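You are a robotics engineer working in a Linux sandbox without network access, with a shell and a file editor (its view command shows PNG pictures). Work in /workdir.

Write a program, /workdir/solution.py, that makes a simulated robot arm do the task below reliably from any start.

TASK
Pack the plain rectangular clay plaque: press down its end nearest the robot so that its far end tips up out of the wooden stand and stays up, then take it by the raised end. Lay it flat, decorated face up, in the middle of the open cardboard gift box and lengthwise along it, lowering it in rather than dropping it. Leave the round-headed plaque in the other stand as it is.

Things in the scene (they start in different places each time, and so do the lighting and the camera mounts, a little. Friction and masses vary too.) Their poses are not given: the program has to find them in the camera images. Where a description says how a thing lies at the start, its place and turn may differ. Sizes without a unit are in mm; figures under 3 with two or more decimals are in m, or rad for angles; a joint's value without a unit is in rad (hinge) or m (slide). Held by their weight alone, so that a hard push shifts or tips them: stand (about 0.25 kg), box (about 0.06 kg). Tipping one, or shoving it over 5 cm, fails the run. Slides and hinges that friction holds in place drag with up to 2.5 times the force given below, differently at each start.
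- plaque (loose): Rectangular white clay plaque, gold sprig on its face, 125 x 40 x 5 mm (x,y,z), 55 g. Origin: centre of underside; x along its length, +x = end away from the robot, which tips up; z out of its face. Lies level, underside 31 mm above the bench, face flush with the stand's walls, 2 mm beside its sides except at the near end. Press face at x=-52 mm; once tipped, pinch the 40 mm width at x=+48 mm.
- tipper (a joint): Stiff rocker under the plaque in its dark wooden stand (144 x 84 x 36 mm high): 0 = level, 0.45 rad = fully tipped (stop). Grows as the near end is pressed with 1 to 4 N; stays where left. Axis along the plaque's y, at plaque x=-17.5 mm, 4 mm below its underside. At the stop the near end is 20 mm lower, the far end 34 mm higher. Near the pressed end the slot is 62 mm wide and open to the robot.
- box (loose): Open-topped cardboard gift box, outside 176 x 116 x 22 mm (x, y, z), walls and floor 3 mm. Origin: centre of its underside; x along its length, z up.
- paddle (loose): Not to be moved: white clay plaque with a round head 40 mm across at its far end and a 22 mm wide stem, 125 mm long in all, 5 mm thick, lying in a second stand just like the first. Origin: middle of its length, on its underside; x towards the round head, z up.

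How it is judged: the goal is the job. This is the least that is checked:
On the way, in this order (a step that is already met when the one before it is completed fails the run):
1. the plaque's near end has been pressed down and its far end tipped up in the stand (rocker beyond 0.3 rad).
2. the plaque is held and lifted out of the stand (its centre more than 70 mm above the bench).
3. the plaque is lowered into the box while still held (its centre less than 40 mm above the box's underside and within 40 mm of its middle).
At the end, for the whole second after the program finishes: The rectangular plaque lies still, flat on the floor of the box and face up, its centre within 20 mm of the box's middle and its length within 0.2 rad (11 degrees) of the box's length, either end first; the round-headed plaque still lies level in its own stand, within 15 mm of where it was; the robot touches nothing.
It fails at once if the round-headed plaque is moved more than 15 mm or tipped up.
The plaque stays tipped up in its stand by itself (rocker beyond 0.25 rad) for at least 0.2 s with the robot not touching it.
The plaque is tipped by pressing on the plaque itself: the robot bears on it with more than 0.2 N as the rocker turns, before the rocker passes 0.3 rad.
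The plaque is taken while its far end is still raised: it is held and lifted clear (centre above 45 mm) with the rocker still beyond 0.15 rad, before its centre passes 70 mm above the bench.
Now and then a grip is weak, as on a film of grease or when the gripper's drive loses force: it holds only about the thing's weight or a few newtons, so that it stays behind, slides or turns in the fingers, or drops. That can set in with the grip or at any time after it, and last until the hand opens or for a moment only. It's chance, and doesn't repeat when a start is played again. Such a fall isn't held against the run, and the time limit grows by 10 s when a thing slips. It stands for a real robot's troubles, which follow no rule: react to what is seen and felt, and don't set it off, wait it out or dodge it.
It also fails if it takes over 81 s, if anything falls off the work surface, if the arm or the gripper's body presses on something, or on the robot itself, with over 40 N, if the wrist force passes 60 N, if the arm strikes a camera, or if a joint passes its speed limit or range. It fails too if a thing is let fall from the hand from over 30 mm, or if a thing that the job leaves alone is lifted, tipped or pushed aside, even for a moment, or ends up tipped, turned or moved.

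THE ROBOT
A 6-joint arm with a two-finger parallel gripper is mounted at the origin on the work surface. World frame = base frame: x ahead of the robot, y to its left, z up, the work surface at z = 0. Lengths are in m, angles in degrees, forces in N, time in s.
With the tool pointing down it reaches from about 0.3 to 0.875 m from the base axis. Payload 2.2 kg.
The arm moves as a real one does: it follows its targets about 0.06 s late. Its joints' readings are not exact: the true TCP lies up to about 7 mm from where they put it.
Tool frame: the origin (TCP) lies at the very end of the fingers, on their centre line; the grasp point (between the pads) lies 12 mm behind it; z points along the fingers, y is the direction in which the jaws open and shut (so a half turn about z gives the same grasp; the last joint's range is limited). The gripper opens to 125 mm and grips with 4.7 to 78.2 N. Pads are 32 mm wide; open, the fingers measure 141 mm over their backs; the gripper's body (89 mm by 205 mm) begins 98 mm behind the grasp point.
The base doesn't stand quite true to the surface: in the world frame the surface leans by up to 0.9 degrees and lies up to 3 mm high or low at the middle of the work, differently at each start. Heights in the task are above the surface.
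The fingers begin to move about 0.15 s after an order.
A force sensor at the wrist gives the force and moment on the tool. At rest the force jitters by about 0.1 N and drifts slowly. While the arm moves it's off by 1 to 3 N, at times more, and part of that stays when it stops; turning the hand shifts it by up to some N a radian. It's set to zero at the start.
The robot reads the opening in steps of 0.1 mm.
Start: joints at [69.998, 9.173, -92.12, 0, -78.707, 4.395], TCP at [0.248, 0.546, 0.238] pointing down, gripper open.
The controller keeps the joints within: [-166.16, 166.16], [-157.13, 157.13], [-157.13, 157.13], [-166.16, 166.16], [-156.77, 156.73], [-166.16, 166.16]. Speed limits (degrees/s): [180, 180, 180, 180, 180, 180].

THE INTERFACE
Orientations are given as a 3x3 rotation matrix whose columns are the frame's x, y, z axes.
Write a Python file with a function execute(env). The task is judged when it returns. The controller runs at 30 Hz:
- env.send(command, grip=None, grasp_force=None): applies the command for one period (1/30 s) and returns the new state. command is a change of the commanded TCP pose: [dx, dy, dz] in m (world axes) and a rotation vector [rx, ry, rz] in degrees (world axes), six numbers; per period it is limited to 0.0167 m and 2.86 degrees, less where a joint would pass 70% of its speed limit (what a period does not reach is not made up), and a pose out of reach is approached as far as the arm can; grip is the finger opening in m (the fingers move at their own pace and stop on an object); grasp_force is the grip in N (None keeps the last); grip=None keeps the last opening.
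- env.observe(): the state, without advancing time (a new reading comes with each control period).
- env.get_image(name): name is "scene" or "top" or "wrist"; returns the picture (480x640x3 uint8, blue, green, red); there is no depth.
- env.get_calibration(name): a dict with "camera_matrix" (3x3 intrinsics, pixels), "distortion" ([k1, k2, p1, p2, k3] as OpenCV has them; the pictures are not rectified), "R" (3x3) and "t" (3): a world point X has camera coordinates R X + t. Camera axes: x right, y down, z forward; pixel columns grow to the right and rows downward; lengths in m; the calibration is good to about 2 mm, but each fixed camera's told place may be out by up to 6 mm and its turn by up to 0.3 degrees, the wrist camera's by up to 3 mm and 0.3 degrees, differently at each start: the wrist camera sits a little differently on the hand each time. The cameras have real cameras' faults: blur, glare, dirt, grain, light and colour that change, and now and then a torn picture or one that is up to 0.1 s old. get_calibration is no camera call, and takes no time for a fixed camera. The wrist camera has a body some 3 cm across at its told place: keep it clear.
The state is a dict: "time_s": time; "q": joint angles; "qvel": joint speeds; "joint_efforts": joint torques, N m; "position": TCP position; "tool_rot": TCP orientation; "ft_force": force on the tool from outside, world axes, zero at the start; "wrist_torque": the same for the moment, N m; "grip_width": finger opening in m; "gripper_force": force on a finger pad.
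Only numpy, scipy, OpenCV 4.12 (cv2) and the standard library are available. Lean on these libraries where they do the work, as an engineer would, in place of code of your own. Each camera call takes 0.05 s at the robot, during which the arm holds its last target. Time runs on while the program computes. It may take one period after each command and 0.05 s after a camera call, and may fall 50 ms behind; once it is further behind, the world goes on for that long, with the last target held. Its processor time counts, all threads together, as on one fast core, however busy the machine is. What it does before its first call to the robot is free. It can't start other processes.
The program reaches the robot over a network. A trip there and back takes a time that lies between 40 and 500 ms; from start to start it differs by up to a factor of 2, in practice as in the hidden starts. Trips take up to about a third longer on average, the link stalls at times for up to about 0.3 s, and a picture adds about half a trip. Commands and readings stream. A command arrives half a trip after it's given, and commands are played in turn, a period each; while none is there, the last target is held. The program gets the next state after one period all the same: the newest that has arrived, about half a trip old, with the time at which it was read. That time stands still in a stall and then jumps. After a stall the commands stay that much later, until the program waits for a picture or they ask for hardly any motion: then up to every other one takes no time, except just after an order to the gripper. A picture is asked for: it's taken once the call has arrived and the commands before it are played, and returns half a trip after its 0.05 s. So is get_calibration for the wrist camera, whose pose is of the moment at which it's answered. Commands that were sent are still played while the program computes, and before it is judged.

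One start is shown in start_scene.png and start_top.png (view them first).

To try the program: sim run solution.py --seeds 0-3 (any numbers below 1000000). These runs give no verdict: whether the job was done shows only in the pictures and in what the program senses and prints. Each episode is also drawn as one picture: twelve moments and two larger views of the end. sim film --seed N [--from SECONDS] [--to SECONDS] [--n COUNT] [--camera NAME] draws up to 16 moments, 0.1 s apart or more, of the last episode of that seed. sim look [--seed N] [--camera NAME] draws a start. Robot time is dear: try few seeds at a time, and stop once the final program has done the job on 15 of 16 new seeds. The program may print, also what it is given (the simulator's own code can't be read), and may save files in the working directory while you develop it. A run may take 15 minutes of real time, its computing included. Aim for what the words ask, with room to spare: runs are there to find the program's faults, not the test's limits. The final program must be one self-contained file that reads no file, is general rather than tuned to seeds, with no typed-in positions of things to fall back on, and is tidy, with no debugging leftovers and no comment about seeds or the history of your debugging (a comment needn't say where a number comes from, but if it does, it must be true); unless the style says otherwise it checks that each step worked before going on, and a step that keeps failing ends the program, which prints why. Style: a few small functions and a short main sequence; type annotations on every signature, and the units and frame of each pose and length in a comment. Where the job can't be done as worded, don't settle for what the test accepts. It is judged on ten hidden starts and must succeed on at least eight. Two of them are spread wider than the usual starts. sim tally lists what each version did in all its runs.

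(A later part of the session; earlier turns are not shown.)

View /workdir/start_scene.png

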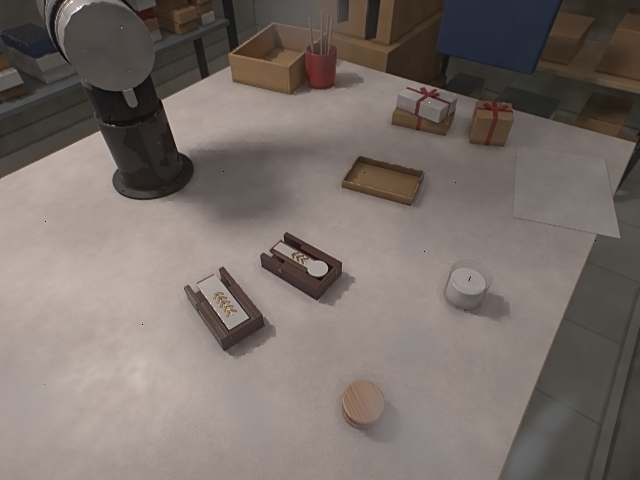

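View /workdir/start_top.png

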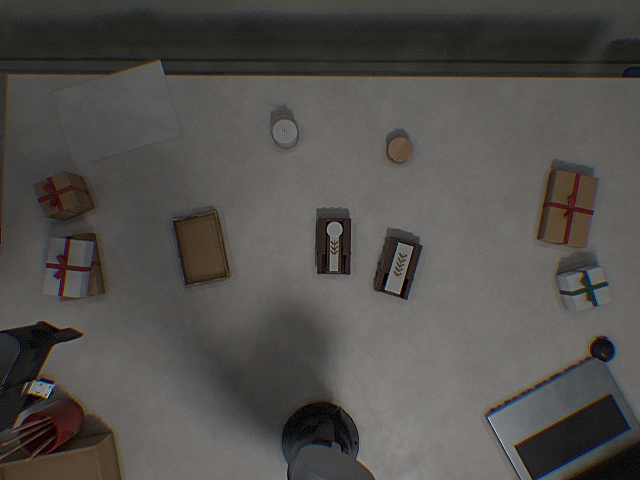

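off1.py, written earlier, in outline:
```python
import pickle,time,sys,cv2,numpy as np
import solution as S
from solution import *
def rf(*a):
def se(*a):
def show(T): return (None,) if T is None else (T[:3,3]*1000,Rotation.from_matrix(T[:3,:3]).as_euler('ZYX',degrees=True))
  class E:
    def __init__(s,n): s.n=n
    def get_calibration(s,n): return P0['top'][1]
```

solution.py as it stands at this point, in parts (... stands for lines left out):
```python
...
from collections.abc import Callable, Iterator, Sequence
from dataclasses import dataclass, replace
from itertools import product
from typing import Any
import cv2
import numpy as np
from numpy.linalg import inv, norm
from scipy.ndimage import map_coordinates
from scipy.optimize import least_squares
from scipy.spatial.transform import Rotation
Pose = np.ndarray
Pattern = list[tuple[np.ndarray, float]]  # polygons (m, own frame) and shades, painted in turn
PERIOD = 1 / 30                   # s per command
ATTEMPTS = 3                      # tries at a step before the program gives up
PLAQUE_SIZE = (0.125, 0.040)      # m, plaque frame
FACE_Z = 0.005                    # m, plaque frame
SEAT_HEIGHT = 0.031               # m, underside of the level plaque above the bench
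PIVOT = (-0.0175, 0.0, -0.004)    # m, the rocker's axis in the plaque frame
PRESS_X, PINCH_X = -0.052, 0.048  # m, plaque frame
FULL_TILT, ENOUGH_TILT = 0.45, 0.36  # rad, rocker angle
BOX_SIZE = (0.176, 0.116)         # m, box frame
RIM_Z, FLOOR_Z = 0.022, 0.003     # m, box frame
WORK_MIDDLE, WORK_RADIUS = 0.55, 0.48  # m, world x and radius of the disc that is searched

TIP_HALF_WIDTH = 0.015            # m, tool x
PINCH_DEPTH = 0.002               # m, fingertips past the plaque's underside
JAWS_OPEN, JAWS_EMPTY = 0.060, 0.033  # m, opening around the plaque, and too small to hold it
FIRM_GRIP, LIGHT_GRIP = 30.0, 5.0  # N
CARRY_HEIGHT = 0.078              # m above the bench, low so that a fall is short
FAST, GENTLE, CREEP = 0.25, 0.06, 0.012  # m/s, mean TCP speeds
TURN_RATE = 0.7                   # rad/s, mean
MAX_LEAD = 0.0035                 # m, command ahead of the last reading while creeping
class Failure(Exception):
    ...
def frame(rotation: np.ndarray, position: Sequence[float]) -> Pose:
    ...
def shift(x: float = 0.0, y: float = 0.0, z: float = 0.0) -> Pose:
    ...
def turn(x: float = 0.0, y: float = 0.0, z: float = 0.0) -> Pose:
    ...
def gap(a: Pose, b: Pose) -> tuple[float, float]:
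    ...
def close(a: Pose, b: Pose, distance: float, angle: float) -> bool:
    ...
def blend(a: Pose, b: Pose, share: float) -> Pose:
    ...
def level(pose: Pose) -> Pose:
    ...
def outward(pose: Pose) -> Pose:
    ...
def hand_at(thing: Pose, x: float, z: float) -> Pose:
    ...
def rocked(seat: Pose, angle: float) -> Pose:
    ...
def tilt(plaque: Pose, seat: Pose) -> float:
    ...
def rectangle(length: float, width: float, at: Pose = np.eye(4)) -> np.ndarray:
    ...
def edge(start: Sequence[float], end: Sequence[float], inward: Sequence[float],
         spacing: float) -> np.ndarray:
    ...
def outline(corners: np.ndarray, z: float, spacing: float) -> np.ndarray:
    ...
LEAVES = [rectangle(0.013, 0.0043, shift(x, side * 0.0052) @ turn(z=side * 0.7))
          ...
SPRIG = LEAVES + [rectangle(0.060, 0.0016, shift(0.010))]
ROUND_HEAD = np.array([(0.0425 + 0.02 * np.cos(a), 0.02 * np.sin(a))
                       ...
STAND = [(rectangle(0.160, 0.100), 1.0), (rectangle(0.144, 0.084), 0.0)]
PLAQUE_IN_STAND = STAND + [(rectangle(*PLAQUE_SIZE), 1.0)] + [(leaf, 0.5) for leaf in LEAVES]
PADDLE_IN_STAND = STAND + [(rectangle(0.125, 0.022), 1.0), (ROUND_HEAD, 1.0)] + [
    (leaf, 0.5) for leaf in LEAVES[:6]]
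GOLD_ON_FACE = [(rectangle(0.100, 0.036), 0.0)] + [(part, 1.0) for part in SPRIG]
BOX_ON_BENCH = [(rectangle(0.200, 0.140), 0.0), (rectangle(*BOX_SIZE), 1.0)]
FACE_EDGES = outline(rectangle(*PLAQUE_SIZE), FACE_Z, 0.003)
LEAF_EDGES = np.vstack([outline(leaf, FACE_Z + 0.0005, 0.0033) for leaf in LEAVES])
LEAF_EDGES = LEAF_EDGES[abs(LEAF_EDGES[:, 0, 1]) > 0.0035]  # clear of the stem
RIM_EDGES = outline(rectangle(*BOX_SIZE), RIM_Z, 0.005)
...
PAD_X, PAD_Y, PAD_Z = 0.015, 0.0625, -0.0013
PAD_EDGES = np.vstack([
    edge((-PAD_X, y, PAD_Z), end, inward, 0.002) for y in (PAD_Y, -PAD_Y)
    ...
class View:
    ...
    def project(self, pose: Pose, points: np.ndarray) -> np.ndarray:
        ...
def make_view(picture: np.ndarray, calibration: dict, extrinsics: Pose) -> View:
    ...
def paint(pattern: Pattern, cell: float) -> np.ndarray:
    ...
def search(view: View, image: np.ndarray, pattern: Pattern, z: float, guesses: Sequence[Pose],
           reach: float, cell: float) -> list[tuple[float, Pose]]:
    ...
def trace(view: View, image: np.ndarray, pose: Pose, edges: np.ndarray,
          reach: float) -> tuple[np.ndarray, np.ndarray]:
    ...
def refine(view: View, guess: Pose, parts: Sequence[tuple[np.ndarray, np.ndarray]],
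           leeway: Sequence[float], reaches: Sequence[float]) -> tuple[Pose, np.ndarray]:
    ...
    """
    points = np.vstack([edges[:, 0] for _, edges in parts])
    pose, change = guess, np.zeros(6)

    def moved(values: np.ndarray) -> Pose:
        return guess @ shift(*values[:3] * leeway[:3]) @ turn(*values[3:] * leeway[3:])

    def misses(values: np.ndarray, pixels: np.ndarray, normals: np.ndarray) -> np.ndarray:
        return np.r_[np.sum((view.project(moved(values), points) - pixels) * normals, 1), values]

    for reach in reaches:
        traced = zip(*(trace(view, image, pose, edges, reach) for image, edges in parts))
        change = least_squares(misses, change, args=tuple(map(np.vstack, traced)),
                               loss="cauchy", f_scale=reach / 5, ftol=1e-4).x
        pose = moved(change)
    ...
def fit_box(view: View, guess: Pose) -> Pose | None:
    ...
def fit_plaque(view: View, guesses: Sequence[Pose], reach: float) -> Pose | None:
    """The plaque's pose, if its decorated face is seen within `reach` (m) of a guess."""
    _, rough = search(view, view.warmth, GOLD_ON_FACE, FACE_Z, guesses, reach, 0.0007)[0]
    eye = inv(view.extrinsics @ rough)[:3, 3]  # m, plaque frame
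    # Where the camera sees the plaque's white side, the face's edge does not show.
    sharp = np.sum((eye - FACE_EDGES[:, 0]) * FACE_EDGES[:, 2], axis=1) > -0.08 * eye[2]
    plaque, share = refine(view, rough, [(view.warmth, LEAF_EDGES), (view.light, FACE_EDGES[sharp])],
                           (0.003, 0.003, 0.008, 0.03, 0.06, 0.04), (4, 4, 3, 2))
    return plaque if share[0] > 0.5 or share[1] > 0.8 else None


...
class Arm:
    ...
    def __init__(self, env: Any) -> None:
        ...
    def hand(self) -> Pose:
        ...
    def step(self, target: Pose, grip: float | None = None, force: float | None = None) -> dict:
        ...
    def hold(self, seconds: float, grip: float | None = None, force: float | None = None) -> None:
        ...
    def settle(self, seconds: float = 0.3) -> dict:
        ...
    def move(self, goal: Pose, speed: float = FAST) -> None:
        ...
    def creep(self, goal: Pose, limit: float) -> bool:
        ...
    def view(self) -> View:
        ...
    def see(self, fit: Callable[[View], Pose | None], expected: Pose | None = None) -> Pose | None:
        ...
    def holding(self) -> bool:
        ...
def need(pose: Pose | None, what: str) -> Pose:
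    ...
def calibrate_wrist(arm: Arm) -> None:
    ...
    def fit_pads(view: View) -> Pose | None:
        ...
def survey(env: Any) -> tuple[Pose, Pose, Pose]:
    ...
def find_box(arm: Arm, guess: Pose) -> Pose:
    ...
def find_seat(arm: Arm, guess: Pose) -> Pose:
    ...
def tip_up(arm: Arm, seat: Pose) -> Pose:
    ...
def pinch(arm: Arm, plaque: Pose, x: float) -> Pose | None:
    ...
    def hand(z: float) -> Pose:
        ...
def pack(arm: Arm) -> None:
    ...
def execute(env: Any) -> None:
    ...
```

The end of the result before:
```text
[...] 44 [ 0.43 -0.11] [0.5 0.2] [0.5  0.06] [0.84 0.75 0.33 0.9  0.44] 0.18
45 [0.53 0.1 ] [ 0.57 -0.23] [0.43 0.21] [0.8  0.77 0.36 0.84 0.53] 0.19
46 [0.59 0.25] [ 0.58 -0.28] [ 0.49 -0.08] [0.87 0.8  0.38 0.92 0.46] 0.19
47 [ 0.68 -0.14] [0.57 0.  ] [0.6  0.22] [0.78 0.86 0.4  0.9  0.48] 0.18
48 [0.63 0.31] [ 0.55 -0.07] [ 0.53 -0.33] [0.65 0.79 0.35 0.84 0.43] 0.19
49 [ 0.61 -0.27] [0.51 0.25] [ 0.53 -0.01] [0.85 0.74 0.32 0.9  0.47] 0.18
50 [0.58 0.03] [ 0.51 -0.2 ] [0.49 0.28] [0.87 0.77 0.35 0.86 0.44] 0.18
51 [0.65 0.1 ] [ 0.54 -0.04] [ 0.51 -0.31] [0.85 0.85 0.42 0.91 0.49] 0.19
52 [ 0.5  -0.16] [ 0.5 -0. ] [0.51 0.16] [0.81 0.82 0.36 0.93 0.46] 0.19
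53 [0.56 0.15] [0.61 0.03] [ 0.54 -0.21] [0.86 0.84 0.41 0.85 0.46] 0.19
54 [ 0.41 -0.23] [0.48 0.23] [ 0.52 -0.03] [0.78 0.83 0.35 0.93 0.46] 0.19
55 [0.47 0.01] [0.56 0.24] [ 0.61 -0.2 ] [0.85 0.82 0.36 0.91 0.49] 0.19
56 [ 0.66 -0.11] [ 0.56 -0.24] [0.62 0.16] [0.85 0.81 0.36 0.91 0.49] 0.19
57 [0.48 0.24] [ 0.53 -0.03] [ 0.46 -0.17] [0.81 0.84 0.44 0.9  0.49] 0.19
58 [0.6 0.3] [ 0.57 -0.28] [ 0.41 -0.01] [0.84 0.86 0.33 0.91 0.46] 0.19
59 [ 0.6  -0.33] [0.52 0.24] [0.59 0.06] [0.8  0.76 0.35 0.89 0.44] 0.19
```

```bash
cd /workdir; python3 - <<'E'
s=open('solution.py').read()
s=s.replace('''    def misses(values: np.ndarray, pixels: np.ndarray, normals: np.ndarray) -> np.ndarray:
        return np.r_[np.sum((view.project(moved(values), points) - pixels) * normals, 1), values]
''','''    def misses(values: np.ndarray, pixels: np.ndarray, normals: np.ndarray,
               soft: float) -> np.ndarray:
        across = np.sum((view.project(moved(values), points) - pixels) * normals, axis=1)
        return np.r_[soft * np.arcsinh(across / soft), values]  # outliers count for little
''')
s=s.replace('''        change = least_squares(misses, change, args=tuple(map(np.vstack, traced)),
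                               loss="cauchy", f_scale=reach / 5, ftol=1e-4).x''','''        change = least_squares(misses, change, ftol=1e-4,
                               args=(*map(np.vstack, traced), reach / 8)).x''')
open('solution.py','w').write(s)
E
cat > mk.sh <<'E'
#!/bin/bash
# development build: solution + recorder
cat solution.py rec.py > dev.py
cat >> dev.py <<F
np.set_printoptions(precision=4,suppress=True)
_execute=execute
def execute(env):
    env=Rec(env)
    try: _execute(env)
    finally: env.save('$1')
F
E
chmod +x mk.sh; python3 off1.py | sed -n '7,14p'; ./mk.sh a; sim run dev.py --seeds 2-4
```

```text
 [ 1.    1.    1.    1.    1.    1.    1.    0.97  1.    1.    1.    1.    0.91  1.    1.    1.    1.    1.    1.    1.    1.    1.    1.    1.    1.    1.    1.
   1.    1.    1.    1.    1.    1.    1.    1.    1.    1.    1.    1.    1.    1.    1.    1.    1.    1.    1.    1.    1.  ]] [-1.39 -0.39 -0.97  1.  ]
[411.92 263.74  -7.88] [2.22 0.08 0.01] [0.81] 0.8643959164619446 0.019730091094970703
[411.85 263.77  -7.79] [2.14 0.08 0.01] [0.78] 0.8644668459892273 0.019765615463256836
4 [ 572.72 -206.52   26.04] [40.41  0.96  0.18] [0.94 1.  ] 0.9058748483657837 0.017548322677612305
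5 [ 572.62 -206.7    26.2 ] [40.44  0.93  0.25] [0.94 1.  ] 0.9030413031578064 0.01697850227355957
6 [ 572.4  -206.18   26.46] [40.4   0.88  0.36] [0.9  0.95] 0.9127265810966492 0.01664137840270996
7 [ 571.05 -208.56   33.57] [ 41.47 -25.7   -0.2 ] [0.84 0.93] 0.921748161315918 0.4636774242484344 (np.float64(0.0012138836662828234), 0.02393525546656634) 0.021291494369506836
seed 2: ran (35.84 s, 0.29 s of it while the program computed)
  peaks (forces smoothed over 0.04 s; joint_speed as a share of its limit): {'wrist_N': 20.65, 'joint_speed': 0.5}
  printed:
    in hand (np.float64(0.0007825207438653393), 0.05370305948286489)
    in hand (np.float64(0.001137406483168612), 0.049974141375613124)
    touch True [ 0.048  -0.0001  0.0039]
    final [-0.0008 -0.0007  0.0035] (np.float64(0.003687515806665253), 0.011299120628198956)
    saved a_160c
seed 3: ran (34.68 s, 0.28 s of it while the program computed)
  peaks (forces smoothed over 0.04 s; joint_speed as a share of its limit): {'wrist_N': 20.82, 'joint_speed': 0.35}
  printed:
    in hand (np.float64(0.0016566921725337958), 0.03890047360652735)
    in hand (np.float64(0.001791857214922029), 0.039261362520925415)
    touch True [0.0484 0.     0.0117]
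    final [-0.0016 -0.0007  0.0095] (np.float64(0.00969644176086517), 0.0034407944333782704)
    saved a_5ad8
seed 4: ran (35.32 s, 0.23 s of it while the program computed)
  peaks (forces smoothed over 0.04 s; joint_speed as a share of its limit): {'wrist_N': 16.04, 'joint_speed': 0.45}
  printed:
    in hand (np.float64(0.001181186251318142), 0.02423863753849599)
    in hand (np.float64(0.0024538504852620996), 0.02624545767690874)
    touch True [ 0.0481 -0.0001  0.0101]
    final [-0.0002  0.0026  0.0089] (np.float64(0.009257325440048219), 0.033323779103804366)
    saved a_c6e9
seed 2 drawn, picture: /workdir/pics/film_5_2.png
seed 3 drawn, picture: /workdir/pics/film_5_3.png
seed 4 drawn, picture: /workdir/pics/film_5_4.png
3 run
```

View /workdir/pics/film_5_3.png

```bash
cd /workdir; cat > sheet.py <<'E'
import pickle,cv2,numpy as np,sys
rows=[]
for f in sys.argv[1:]:
    D=pickle.load(open(f'data/{f}.pkl','rb'))
    for k,(n,im,st,_) in enumerate(D['imgs']):
        if k<3: continue
        im=im[:440,160:480].copy() if n=='wrist' else cv2.resize(im,(320,440))
        cv2.putText(im,f"{k} {st['time_s']:.1f}",(4,430),0,.6,(0,255,255),1); rows.append(im)
    while len(rows)%6: rows.append(rows[0]*0)
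cv2.imwrite('m0.png',np.vstack([np.hstack(rows[i:i+6]) for i in range(0,len(rows),6)]))
E
python3 sheet.py a_5ad8 a_c6e9
cat > force.py <<'E'
import pickle,numpy as np,sys
np.set_printoptions(precision=1,suppress=True,linewidth=150)
D=pickle.load(open(f'data/{sys.argv[1]}.pkl','rb')); a,b,n=map(float,sys.argv[2:5])
for k,(c,g,s) in enumerate(D['log']):
    if a<=s['time_s']<=b and k%n==0: print(f"{s['time_s']:.2f} dz {c[2]*1000:5.2f}",s['position']*1000,s['ft_force'],f"w {s['grip_width']*1000:.1f} g {s['gripper_force']:.1f}",g)
E
python3 force.py a_5ad8 9 30 5
```

View /workdir/m0.png

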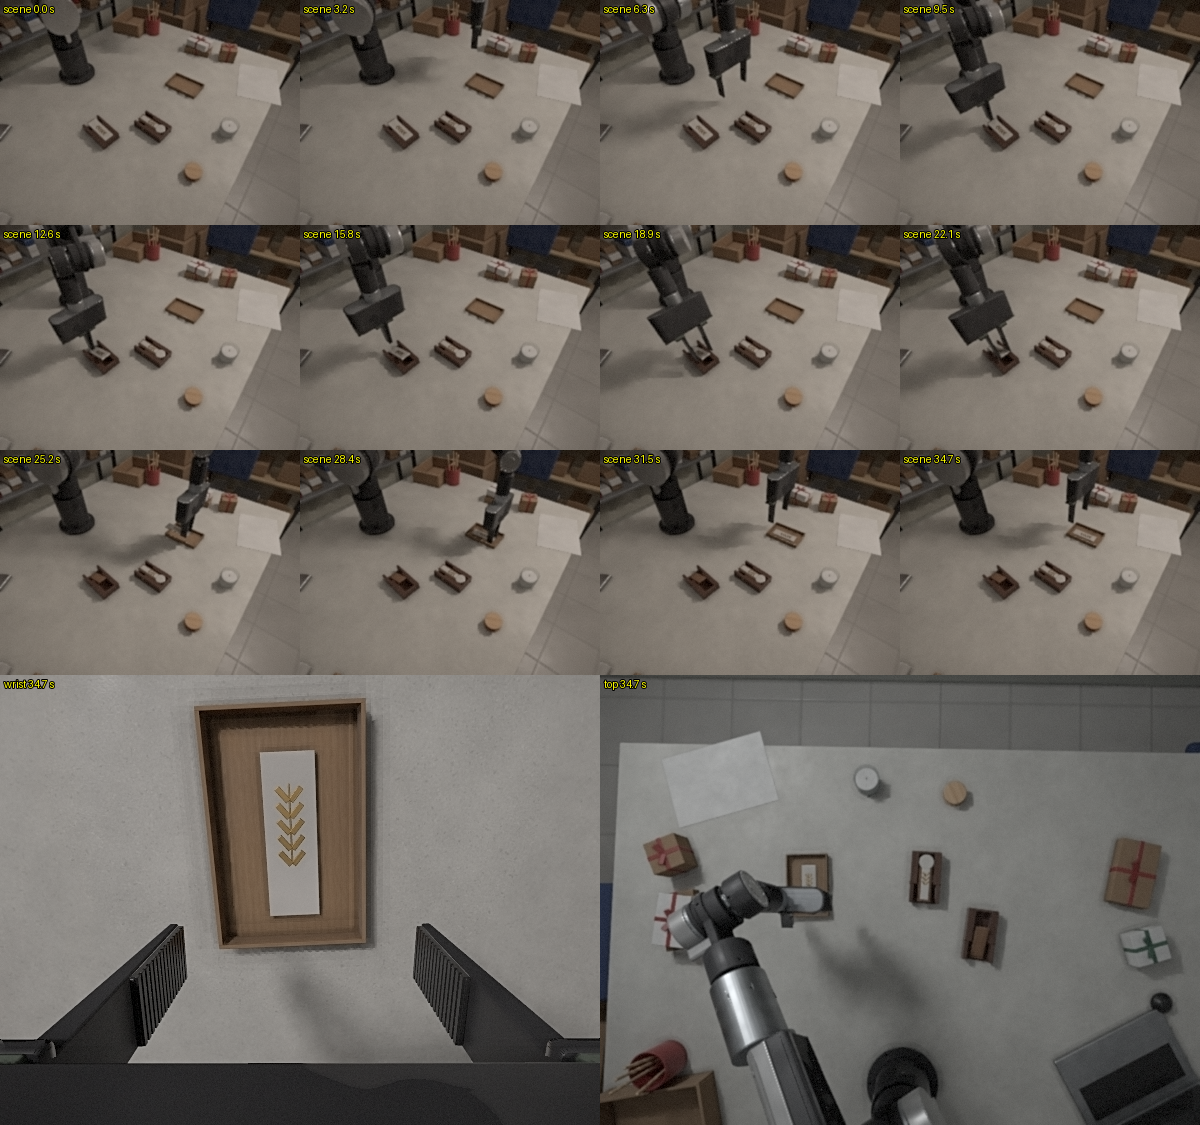

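```text
9.02 dz -2.99 [ 363.7 -202.7   84. ] [ 0.7 -0.6 -0.4] w 38.2 g 0.0 None
9.20 dz -2.55 [ 358.9 -200.2   67.6] [ 0.1 -0.5 -0.4] w 1.9 g 0.0 None
9.35 dz -1.62 [ 355.2 -198.2   54.2] [-0.3 -0.5 -0.6] w 0.4 g 0.0 None
9.53 dz -0.39 [ 351.5 -196.3   40.5] [-0.2 -0.5 -0.4] w 0.4 g 0.0 None
9.70 dz  0.00 [ 349.6 -195.3   33.2] [-0.2 -0.6 -0.9] w 0.4 g 0.0 None
9.86 dz  0.00 [ 349.5 -195.2   31.8] [-0.2 -0.5 -0.5] w 0.4 g 0.0 None
10.20 dz -0.40 [ 349.4 -195.3   31.8] [-0.2 -0.5 -0.5] w 0.4 g 0.0 None
10.37 dz -0.40 [ 349.8 -195.6   31.5] [-0.2 -0.4 -0.7] w 0.4 g 0.0 None
10.53 dz -0.40 [ 349.4 -195.4   29.4] [-0.2 -0.3 -0.4] w 0.4 g 0.0 None
10.68 dz -0.40 [ 349.4 -195.4   27.6] [-0.1 -0.4 -0.7] w 0.4 g 0.0 None
10.86 dz -0.40 [ 349.4 -195.5   25.8] [-0.6 -0.2  1.9] w 0.4 g 1.2 None
10.99 dz -0.40 [ 349.2 -195.5   24. ] [-1.1 -0.6  1.9] w 0.4 g 1.3 None
11.20 dz  0.00 [ 349.2 -195.4   21.7] [-1.2 -0.2  1.9] w 0.4 g 1.3 None
11.37 dz -0.40 [ 349.2 -195.4   19.8] [-1.1 -0.1  2. ] w 0.4 g 1.3 None
11.53 dz -0.40 [ 349.4 -195.5   18.3] [-1.2 -0.1  1.8] w 0.4 g 1.3 None
11.70 dz -0.40 [ 349.4 -195.4   16.3] [-0.9 -0.2  1.8] w 0.4 g 1.2 None
11.87 dz -0.40 [ 349.6 -195.4   14.3] [-0.4 -0.2  1.4] w 0.4 g 1.1 None
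12.03 dz -0.40 [ 349.6 -195.5   12.4] [-0.5 -0.4  1.5] w 0.4 g 1.1 None
12.18 dz  0.00 [ 349.2 -195.5   10.7] [-2.  -0.1  5.4] w 0.4 g 3.1 None
12.35 dz  0.00 [ 349.3 -195.5   10.3] [-3.1  1.  12.1] w 0.4 g 6.4 None
12.53 dz  0.00 [ 349.3 -195.5   10.3] [-3.3  1.  12.2] w 0.4 g 6.4 None
12.68 dz  0.00 [ 349.3 -195.5   10.3] [-3.2  0.9 12.1] w 0.4 g 6.4 None
12.84 dz  0.00 [ 349.3 -195.5   10.3] [-3.2  1.1 12.2] w 0.4 g 6.4 None
12.99 dz  0.00 [ 349.3 -195.5   10.3] [-3.2  1.  12.1] w 0.4 g 6.4 None
13.19 dz  0.00 [ 349.3 -195.5   10.3] [-3.2  0.9 12.1] w 0.4 g 6.4 None
13.37 dz  0.00 [ 349.3 -195.5   10.3] [-3.2  1.  12.2] w 0.4 g 6.4 None
13.53 dz  0.00 [ 349.3 -195.5   10.3] [-3.1  1.  12.2] w 0.4 g 6.4 None
13.70 dz  0.00 [ 349.3 -195.5   10.3] [-3.1  1.  12.2] w 0.4 g 6.4 None
13.87 dz  0.00 [ 349.3 -195.5   10.3] [-3.2  1.  12.1] w 0.4 g 6.4 None
14.00 dz  0.00 [ 349.3 -195.5   10.3] [-3.3  1.  12.2] w 0.4 g 6.4 None
14.20 dz  0.00 [ 349.3 -195.5   10.3] [-3.2  1.  12.1] w 0.4 g 6.4 None
14.37 dz  0.00 [ 349.3 -195.5   10.3] [-3.1  1.  12.2] w 0.4 g 6.4 None
14.53 dz  0.00 [ 349.3 -195.5   10.3] [-3.2  1.  12.2] w 0.4 g 6.4 None
14.70 dz  0.00 [ 349.3 -195.5   10.3] [-3.2  1.  12.3] w 0.4 g 6.4 None
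14.87 dz  0.00 [ 349.3 -195.5   10.3] [-3.2  0.9 12.2] w 0.4 g 6.4 None
14.93 dz  0.00 [ 349.3 -195.5   10.3] [-3.2  1.  12.2] w 0.4 g 6.4 None
15.18 dz  2.48 [ 349.3 -195.5   10.3] [-3.2  1.  12.2] w 0.4 g 6.4 None
15.36 dz  4.84 [ 349.3 -195.5   10.3] [-3.2  1.  12.2] w 0.4 g 6.4 None
15.53 dz  4.84 [ 347.4 -194.4   13.2] [ 0.2 -0.4 -2.2] w 0.4 g 0.0 None
15.68 dz  2.48 [ 347.4 -194.4   30.9] [ 0.8 -0.3 -1. ] w 0.4 g 0.0 None
15.87 dz  0.00 [ 348.8 -194.9   61. ] [ 0.1 -0.6 -0.6] w 0.4 g 0.0 None
16.03 dz  0.00 [ 349.5 -195.1   79.1] [-0.4 -0.8 -0.1] w 0.4 g 0.0 None
16.17 dz  0.00 [ 349.4 -195.    81.7] [ 0.4 -0.5 -0.8] w 0.4 g 0.0 None
16.79 dz -0.19 [ 349.  -195.5   81.7] [ 0.1 -0.4 -0.7] w 60.0 g 0.0 None
16.94 dz -0.38 [ 349.4 -195.8   81.8] [-1.4  0.6 -0.6] w 60.0 g 0.0 None
17.12 dz -0.41 [ 367.  -198.    81.3] [-0.1 -0.1 -0.4] w 60.0 g 0.0 None
17.30 dz -0.28 [ 394.7 -201.    79.9] [ 0.1 -1.1 -1.2] w 60.0 g 0.0 None
17.47 dz -0.03 [ 422.4 -203.5   77.7] [ 0.3 -0.7 -1.2] w 60.0 g 0.0 None
17.62 dz  0.00 [ 438.4 -205.2   75.7] [-0.1 -0.5 -1.1] w 60.0 g 0.0 None
17.78 dz  0.00 [ 441.9 -206.    76. ] [ 0.4 -0.1 -0.3] w 60.0 g 0.0 None
18.27 dz -1.13 [ 442.3 -206.1   75.8] [ 0.2 -0.4 -0.5] w 60.0 g 0.0 None
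18.41 dz -1.77 [ 442.3 -206.    75.2] [-0.3 -0.4  0.1] w 60.0 g 0.0 None
18.59 dz -0.84 [ 444.  -205.6   66.8] [-0.2  0.1 -0.5] w 60.0 g 0.0 None
18.76 dz  0.00 [ 448.9 -206.8   59.3] [ 0.  -0.6 -0.8] w 60.0 g 0.0 None
18.93 dz  0.00 [ 450.6 -207.    56. ] [-0.2 -0.4 -0.6] w 60.0 g 0.0 None
19.25 dz -0.36 [ 451.3 -207.3   57.1] [-0.1 -0.5 -0.5] w 60.0 g 0.0 None
19.42 dz -0.36 [ 451.3 -207.3   57.2] [-0.  -0.5 -0.5] w 60.0 g 0.0 None
19.61 dz -0.36 [ 452.6 -207.7   56. ] [ 0.  -0.4 -0.3] w 60.0 g 0.0 None
19.77 dz -0.36 [ 453.  -207.5   53.7] [ 0.4 -0.6 -0.5] w 60.0 g 0.0 None
19.93 dz -0.36 [ 453.8 -207.7   52.4] [-0.  -0.5 -0.2] w 60.0 g 0.0 None
20.07 dz  0.00 [ 454.4 -207.6   50.6] [-0.  -0.1 -0.5] w 60.0 g 0.0 None
20.27 dz  0.00 [ 455.4 -207.7   48.6] [-0.2 -0.5 -0.4] w 60.0 g 0.0 None
20.44 dz  0.00 [ 455.6 -207.7   48.1] [-0.1 -0.4 -0.3] w 60.0 g 0.0 None
20.61 dz  0.00 [ 455.5 -207.7   48. ] [ 0.1 -0.3 -0.3] w 60.0 g 0.0 None
20.77 dz  0.00 [ 455.5 -207.6   48. ] [-0.4 -0.3 -1. ] w 39.7 g 30.0 None
20.93 dz  0.00 [ 455.5 -207.6   48. ] [ 0.2 -0.4 -0.8] w 39.7 g 30.0 None
21.32 dz  0.95 [ 455.5 -207.7   48.1] [ 0.1 -0.4 -1. ] w 39.7 g 30.0 None
21.52 dz  1.27 [ 455.7 -207.7   48.7] [ 0.3 -0.2 -1.6] w 39.7 g 30.0 None
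21.68 dz  0.15 [ 455.8 -207.7   54.6] [ 0.  -0.3 -1. ] w 39.7 g 30.0 None
21.84 dz  0.51 [ 456.5 -208.    60.6] [ 0.1 -0.4 -0.7] w 39.7 g 30.0 None
22.00 dz  0.75 [ 455.1 -207.6   60.7] [ 1.  -0.5 -1.9] w 39.7 g 30.0 None
22.17 dz  0.51 [ 453.7 -207.2   62.5] [-0.7 -0.6 -2. ] w 39.7 g 30.0 None
22.34 dz  0.00 [ 457.6 -208.    67.4] [-0.3  0.5 -0.3] w 39.7 g 30.0 None
22.51 dz  0.00 [ 459.2 -208.1   68. ] [ 1.2 -0.4 -0.8] w 39.7 g 30.0 None
22.68 dz  0.00 [ 456.6 -207.2   68.3] [-0.  -0.5 -1.6] w 39.7 g 30.0 None
23.14 dz -0.02 [ 456.  -207.6   69.7] [ 0.2 -0.3 -1.2] w 39.7 g 30.0 None
23.28 dz -0.05 [ 455.9 -207.4   69.6] [ 0.2 -1.3 -1. ] w 39.7 g 30.0 None
23.47 dz -0.07 [ 458.2 -195.2   68.5] [-0.2 -0.9 -1.7] w 39.7 g 30.0 None
23.62 dz -0.10 [ 463.  -177.9   68.8] [-0.1 -2.4 -0.9] w 39.7 g 30.0 None
23.79 dz -0.11 [ 471.  -147.2   68.5] [ 0.3 -0.7 -1.6] w 39.7 g 30.0 None
23.98 dz -0.12 [ 481.5 -107.6   68.3] [-0.1  0.7 -0.8] w 39.7 g 30.0 None
24.14 dz -0.13 [490.9 -66.5  66.9] [-0.3 -1.3 -1.1] w 39.7 g 30.0 None
24.27 dz -0.13 [500.8 -30.7  66.6] [ 0.4 -0.1 -1.3] w 39.7 g 30.0 None
24.48 dz -0.13 [518.3  31.9  65.6] [-0.8 -0.3 -1.1] w 39.7 g 30.0 None
24.62 dz -0.11 [530.5  77.3  64.8] [ 0.2 -0.1 -0.6] w 39.7 g 30.0 None
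24.80 dz -0.10 [544.  128.2  63.8] [-0.1 -0.3 -0.8] w 39.7 g 30.0 None
24.98 dz -0.08 [556.3 174.6  62.8] [ 0.   0.9 -1.2] w 39.7 g 30.0 None
25.12 dz -0.06 [565.  207.2  62. ] [ 0.8  0.6 -1.6] w 39.7 g 30.0 None
25.30 dz -0.03 [574.  241.3  61.2] [ 0.6 -0.2 -0.9] w 39.7 g 30.0 None
25.48 dz -0.00 [581.1 263.5  61.8] [ 0.6  0.1 -0.8] w 39.7 g 30.0 None
25.62 dz  0.00 [584.6 273.6  62.4] [ 0.5 -0.  -1. ] w 39.7 g 30.0 None
25.77 dz  0.00 [585.3 275.5  62.7] [ 0.2 -0.3 -0.9] w 39.7 g 30.0 None
26.29 dz -1.07 [585.1 275.5  62.6] [ 0.1 -0.3 -1.3] w 39.7 g 30.0 None
26.45 dz -2.36 [585.3 275.7  62.8] [ 0.2 -0.2 -1.1] w 39.7 g 30.0 None
26.61 dz -3.09 [587.3 276.8  59.4] [ 0.2 -0.6 -0.3] w 39.7 g 30.0 None
26.80 dz -3.09 [585.9 276.1  43.2] [ 0.5 -0.2 -1.2] w 39.7 g 30.0 None
26.96 dz -2.36 [585.6 275.9  28.6] [ 0.5 -0.3 -1.1] w 39.7 g 30.0 None
27.12 dz -1.07 [585.2 275.7  13.1] [-0.  -0.3 -1.5] w 39.7 g 30.0 None
27.27 dz  0.00 [585.2 275.6   2.8] [-0.3  0.1 -1.6] w 39.7 g 30.0 None
27.47 dz  0.00 [585.8 276.   -1.3] [-1.2 -0.9  4.7] w 39.7 g 33.6 None
27.81 dz -0.40 [585.8 276.   -1.3] [-1.8 -1.2  5.3] w 39.7 g 33.7 None
27.98 dz -0.40 [585.8 276.   -1.3] [-2.2 -1.5  6.4] w 39.7 g 34.3 None
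28.12 dz  0.36 [585.9 276.   -1.4] [-5.  -2.3 15.7] w 39.7 g 39.1 None
28.30 dz  0.36 [585.9 276.   -1.4] [-6.1 -2.5 19.7] w 39.7 g 41.1 None
28.48 dz  0.00 [585.9 276.   -1.4] [-4.6 -2.1 13.5] w 39.7 g 37.9 None
28.63 dz  0.00 [585.8 276.   -1.3] [-3.2 -1.8  8.8] w 39.7 g 35.6 None
28.80 dz  0.00 [586.7 275.4  -1.3] [-0.4 -3.5  7.7] w 50.8 g 4.0 None
28.97 dz  0.00 [586.6 275.6  -1.3] [-0.6 -2.8  7.2] w 59.7 g 4.0 None
29.14 dz  1.33 [586.6 275.6  -1.3] [-0.4 -2.9  7.4] w 60.0 g 3.9 None
29.31 dz  3.12 [586.6 275.6  -1.3] [-0.3 -2.9  7. ] w 60.0 g 3.8 None
29.45 dz  2.91 [583.7 275.    1.1] [-0.7 -0.2 -1.8] w 60.0 g 0.0 None
29.63 dz  0.81 [585.2 275.7  20.4] [ 0.2  0.  -1. ] w 60.0 g 0.0 None
29.79 dz  1.23 [586.5 276.4  35.6] [ 0.   0.2 -0.3] w 60.0 g 0.0 None
29.94 dz  3.25 [586.4 276.3  39.6] [ 0.6 -0.2  0.1] w 60.0 g 0.0 None
```

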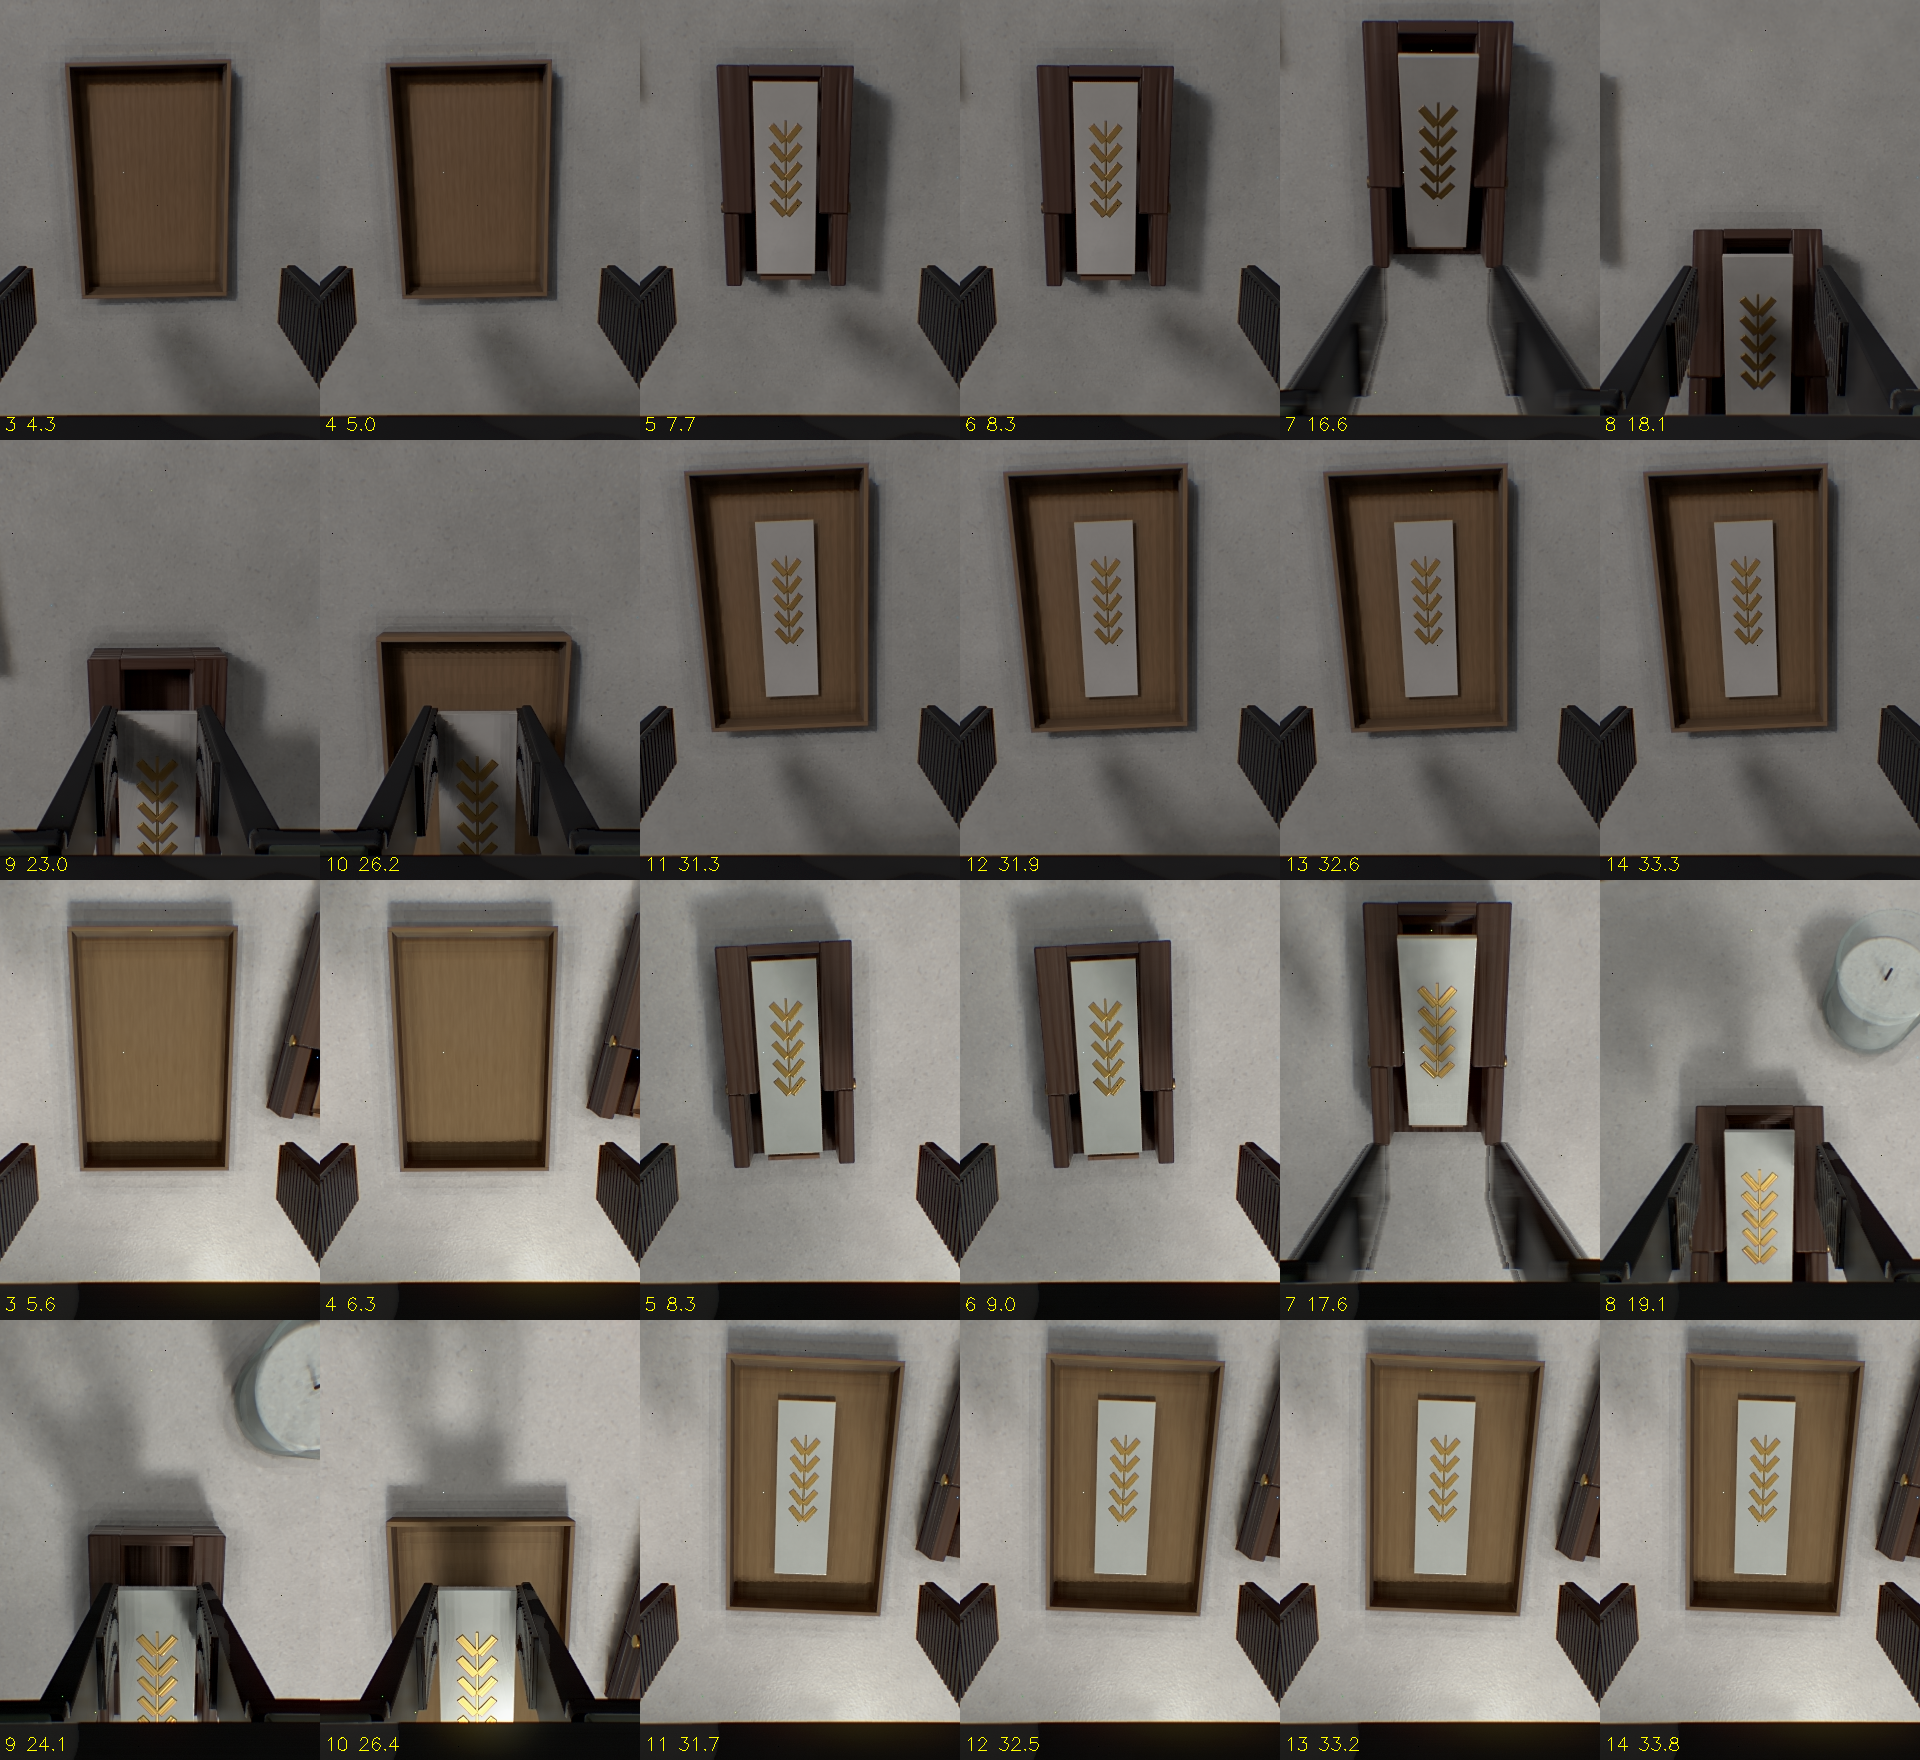

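```bash
cd /workdir; cat > off2.py <<'E'
from off1 import *
import glob
def mv(picture,cal,ext,mode):
    v=make_view(picture,cal,ext)
    st=cv2.undistort(picture,cal['camera_matrix'],cal['distortion'])
    b,g,r=cv2.split(cv2.GaussianBlur(st.astype(np.float32),(0,0),0.8))
    k=np.median((r/(b+1))[:400:8,::8])
    if mode=='lin': v.warmth=cv2.GaussianBlur(r-k*b,(0,0),.6)
    if mode=='blue': v.warmth=-b
    if mode=='green': v.warmth=-g
    return v
for f in ('a_160c','a_5ad8','a_c6e9'):
    D=pickle.load(open(f'data/{f}.pkl','rb')); I=D['imgs']
    v=make_view(I[1][1],W,M); T,sh=refine(v,np.eye(4),[(v.light,PAD_EDGES)],(0.004,0.004,0.004,0,0,0),(14,8,4,2)); Mm=M@T
    class E:
        def get_calibration(s,n): return [c for k,c,_ in D['cals'] if k=='top'][0]
        def get_image(s,n): return I[0][1]
    seat0,_,box0=survey(E())
    Z=np.array([l[2]['position'][2] for l in D['log']]); F=np.array([l[2]['ft_force'][2] for l in D['log']])
    print(f,len(I),'mount',T[:3,3]*1000,'floor contact',Z[I[10][3]:].min()*1000)
    for mode in('log','lin','blue','green'):
        V=lambda k: mv(I[k][1],W,Mm@inv(hand(I[k][2])),mode)
        print(' ',mode)
        for k in (3,11): print('   box',*show(fit_box(V(k),box0)),rf.last[1],round(se.all[-1][0][0],2))
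        seat=fit_plaque(V(5),[seat0@turn(z=y) for y in np.linspace(-.15,.15,7)],.03); print('   seat',*show(seat),rf.last[1],round(se.all[-1][0][0],2),'press z',(seat@[-.052,0,.005,1])[2]*1000)
        p=rocked(seat,.45)
        for k in (7,8):
            q=fit_plaque(V(k),[p],.012); print('   tip',*show(inv(p)@q),rf.last[1],round(se.all[-1][0][0],2))
        g=inv(hand_at(np.eye(4),.048,-.002))
        for k in (9,10):
            p=hand(I[k][2])@g; q=fit_plaque(V(k),[p],.012); print('   hand',*show(None if q is None else inv(p)@q),rf.last[1],round(se.all[-1][0][0],2))
    n=I[6][3]; k=n+np.argmax((F[n:]>1.2)&(Z[n:]<.045)); print('  contact',Z[k-1:k+1]*1000)
E
python3 - <<'E'
s=open('/workdir/solution.py').read()
s=s.replace('''    plaque, share = refine(view, rough, [(view.warmth, LEAF_EDGES), (view.light, FACE_EDGES[sharp])],
                           (0.003, 0.003, 0.008, 0.03, 0.06, 0.04), (4, 4, 3, 2))''','''    parts = [(image, edges[view.project(rough, edges[:, 0])[:, 1] < HIDDEN_ROW])
             for image, edges in ((view.warmth, LEAF_EDGES), (view.light, FACE_EDGES[sharp]))]
    plaque, share = refine(view, rough, parts, (0.003, 0.003, 0.008, 0.03, 0.06, 0.04), (4, 4, 3, 2))''')
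s=s.replace("TIP_HALF_WIDTH =","HIDDEN_ROW = 395                  # wrist picture's row below which the gripper may hide things\nTIP_HALF_WIDTH =",1)
open('/workdir/solution.py','w').write(s)
E
python3 off2.py
```

```text
a_160c 17 mount [-3.42  0.27 -0.33] floor contact -0.9912573074199182
  log
   box [504.69  32.99  -4.84] [-9.39 -0.06  0.02] [1.] 0.73
   box [522.22   7.72  -0.93] [-9.29  0.02 -0.04] [0.48] 0.37
   seat [582.98 260.89  28.68] [-17.86   0.5    0.03] [0.97 1.  ] 0.93 press z 34.13254177792272
   tip [-0.66  0.01 -0.15] [-0.01 -0.11  0.09] [0.89 1.  ] 0.93
   tip [ 0.25 -1.37 -1.21] [-0.03 -1.36  0.05] [0.94 1.  ] 0.89
   hand [ 0.23  0.21 -0.03] [-0.22 -0.6  -0.06] [0.94 0.7 ] 0.91
   hand [ 0.21  0.21 -0.03] [-0.22 -0.58 -0.07] [0.94 0.72] 0.91
  lin
   box [504.74  33.11  -4.64] [-9.34 -0.02  0.03] [1.] 0.73
   box None [0.45] 0.37
   seat [582.96 260.9   28.75] [-17.85   0.34  -0.  ] [1. 1.] 0.92 press z 34.06124168763803
   tip [-0.77 -0.01 -0.18] [-0.03 -0.14 -0.21] [1. 1.] 0.93
   tip [ 0.26 -1.39 -1.37] [-0.05 -1.39  0.04] [1. 1.] 0.87
   hand [ 0.18  0.2  -0.02] [-0.12 -0.57  0.01] [1.  0.7] 0.92
   hand [ 0.16  0.2  -0.05] [-0.13 -0.59  0.  ] [1.   0.72] 0.92
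  blue
   box [504.33  30.2   -3.84] [-9.41 -0.07  0.02] [0.58] 0.84
   box None [0.15] 0.31
   seat [582.95 260.9   28.86] [-17.87   0.26   0.21] [1. 1.] 0.61 press z 34.099983113840445
   tip [-0.88  0.01 -0.33] [ 0.07 -0.08 -0.01] [0.99 1.  ] 0.96
   tip [11.82 -1.37 -0.79] [ 0.12  0.31 -0.23] [0.81 0.88] 0.6
   hand [12.01  0.12  0.54] [-0.17 -0.77  0.19] [0.82 0.65] 0.21
   hand [12.08  0.12  0.64] [-0.23 -0.62  0.14] [0.83 0.65] 0.21
  green
   box [501.42  30.44  -2.71] [-9.32 -0.01  0.  ] [0.74] 0.73
   box None [0.22] 0.28
Traceback (most recent call last):
  File "/workdir/off2.py", line 25, in <module>
    seat=fit_plaque(V(5),[seat0@turn(z=y) for y in np.linspace(-.15,.15,7)],.03); print('   seat',*show(seat),rf.last[1],round(se.all[-1][0][0],2),'press z',(seat@[-.052,0,.005,1])[2]*1000)
                                                                                                                                                              ~~~~^~~~~~~~~~~~~~~~~
TypeError: unsupported operand type(s) for @: 'NoneType' and 'list'
```

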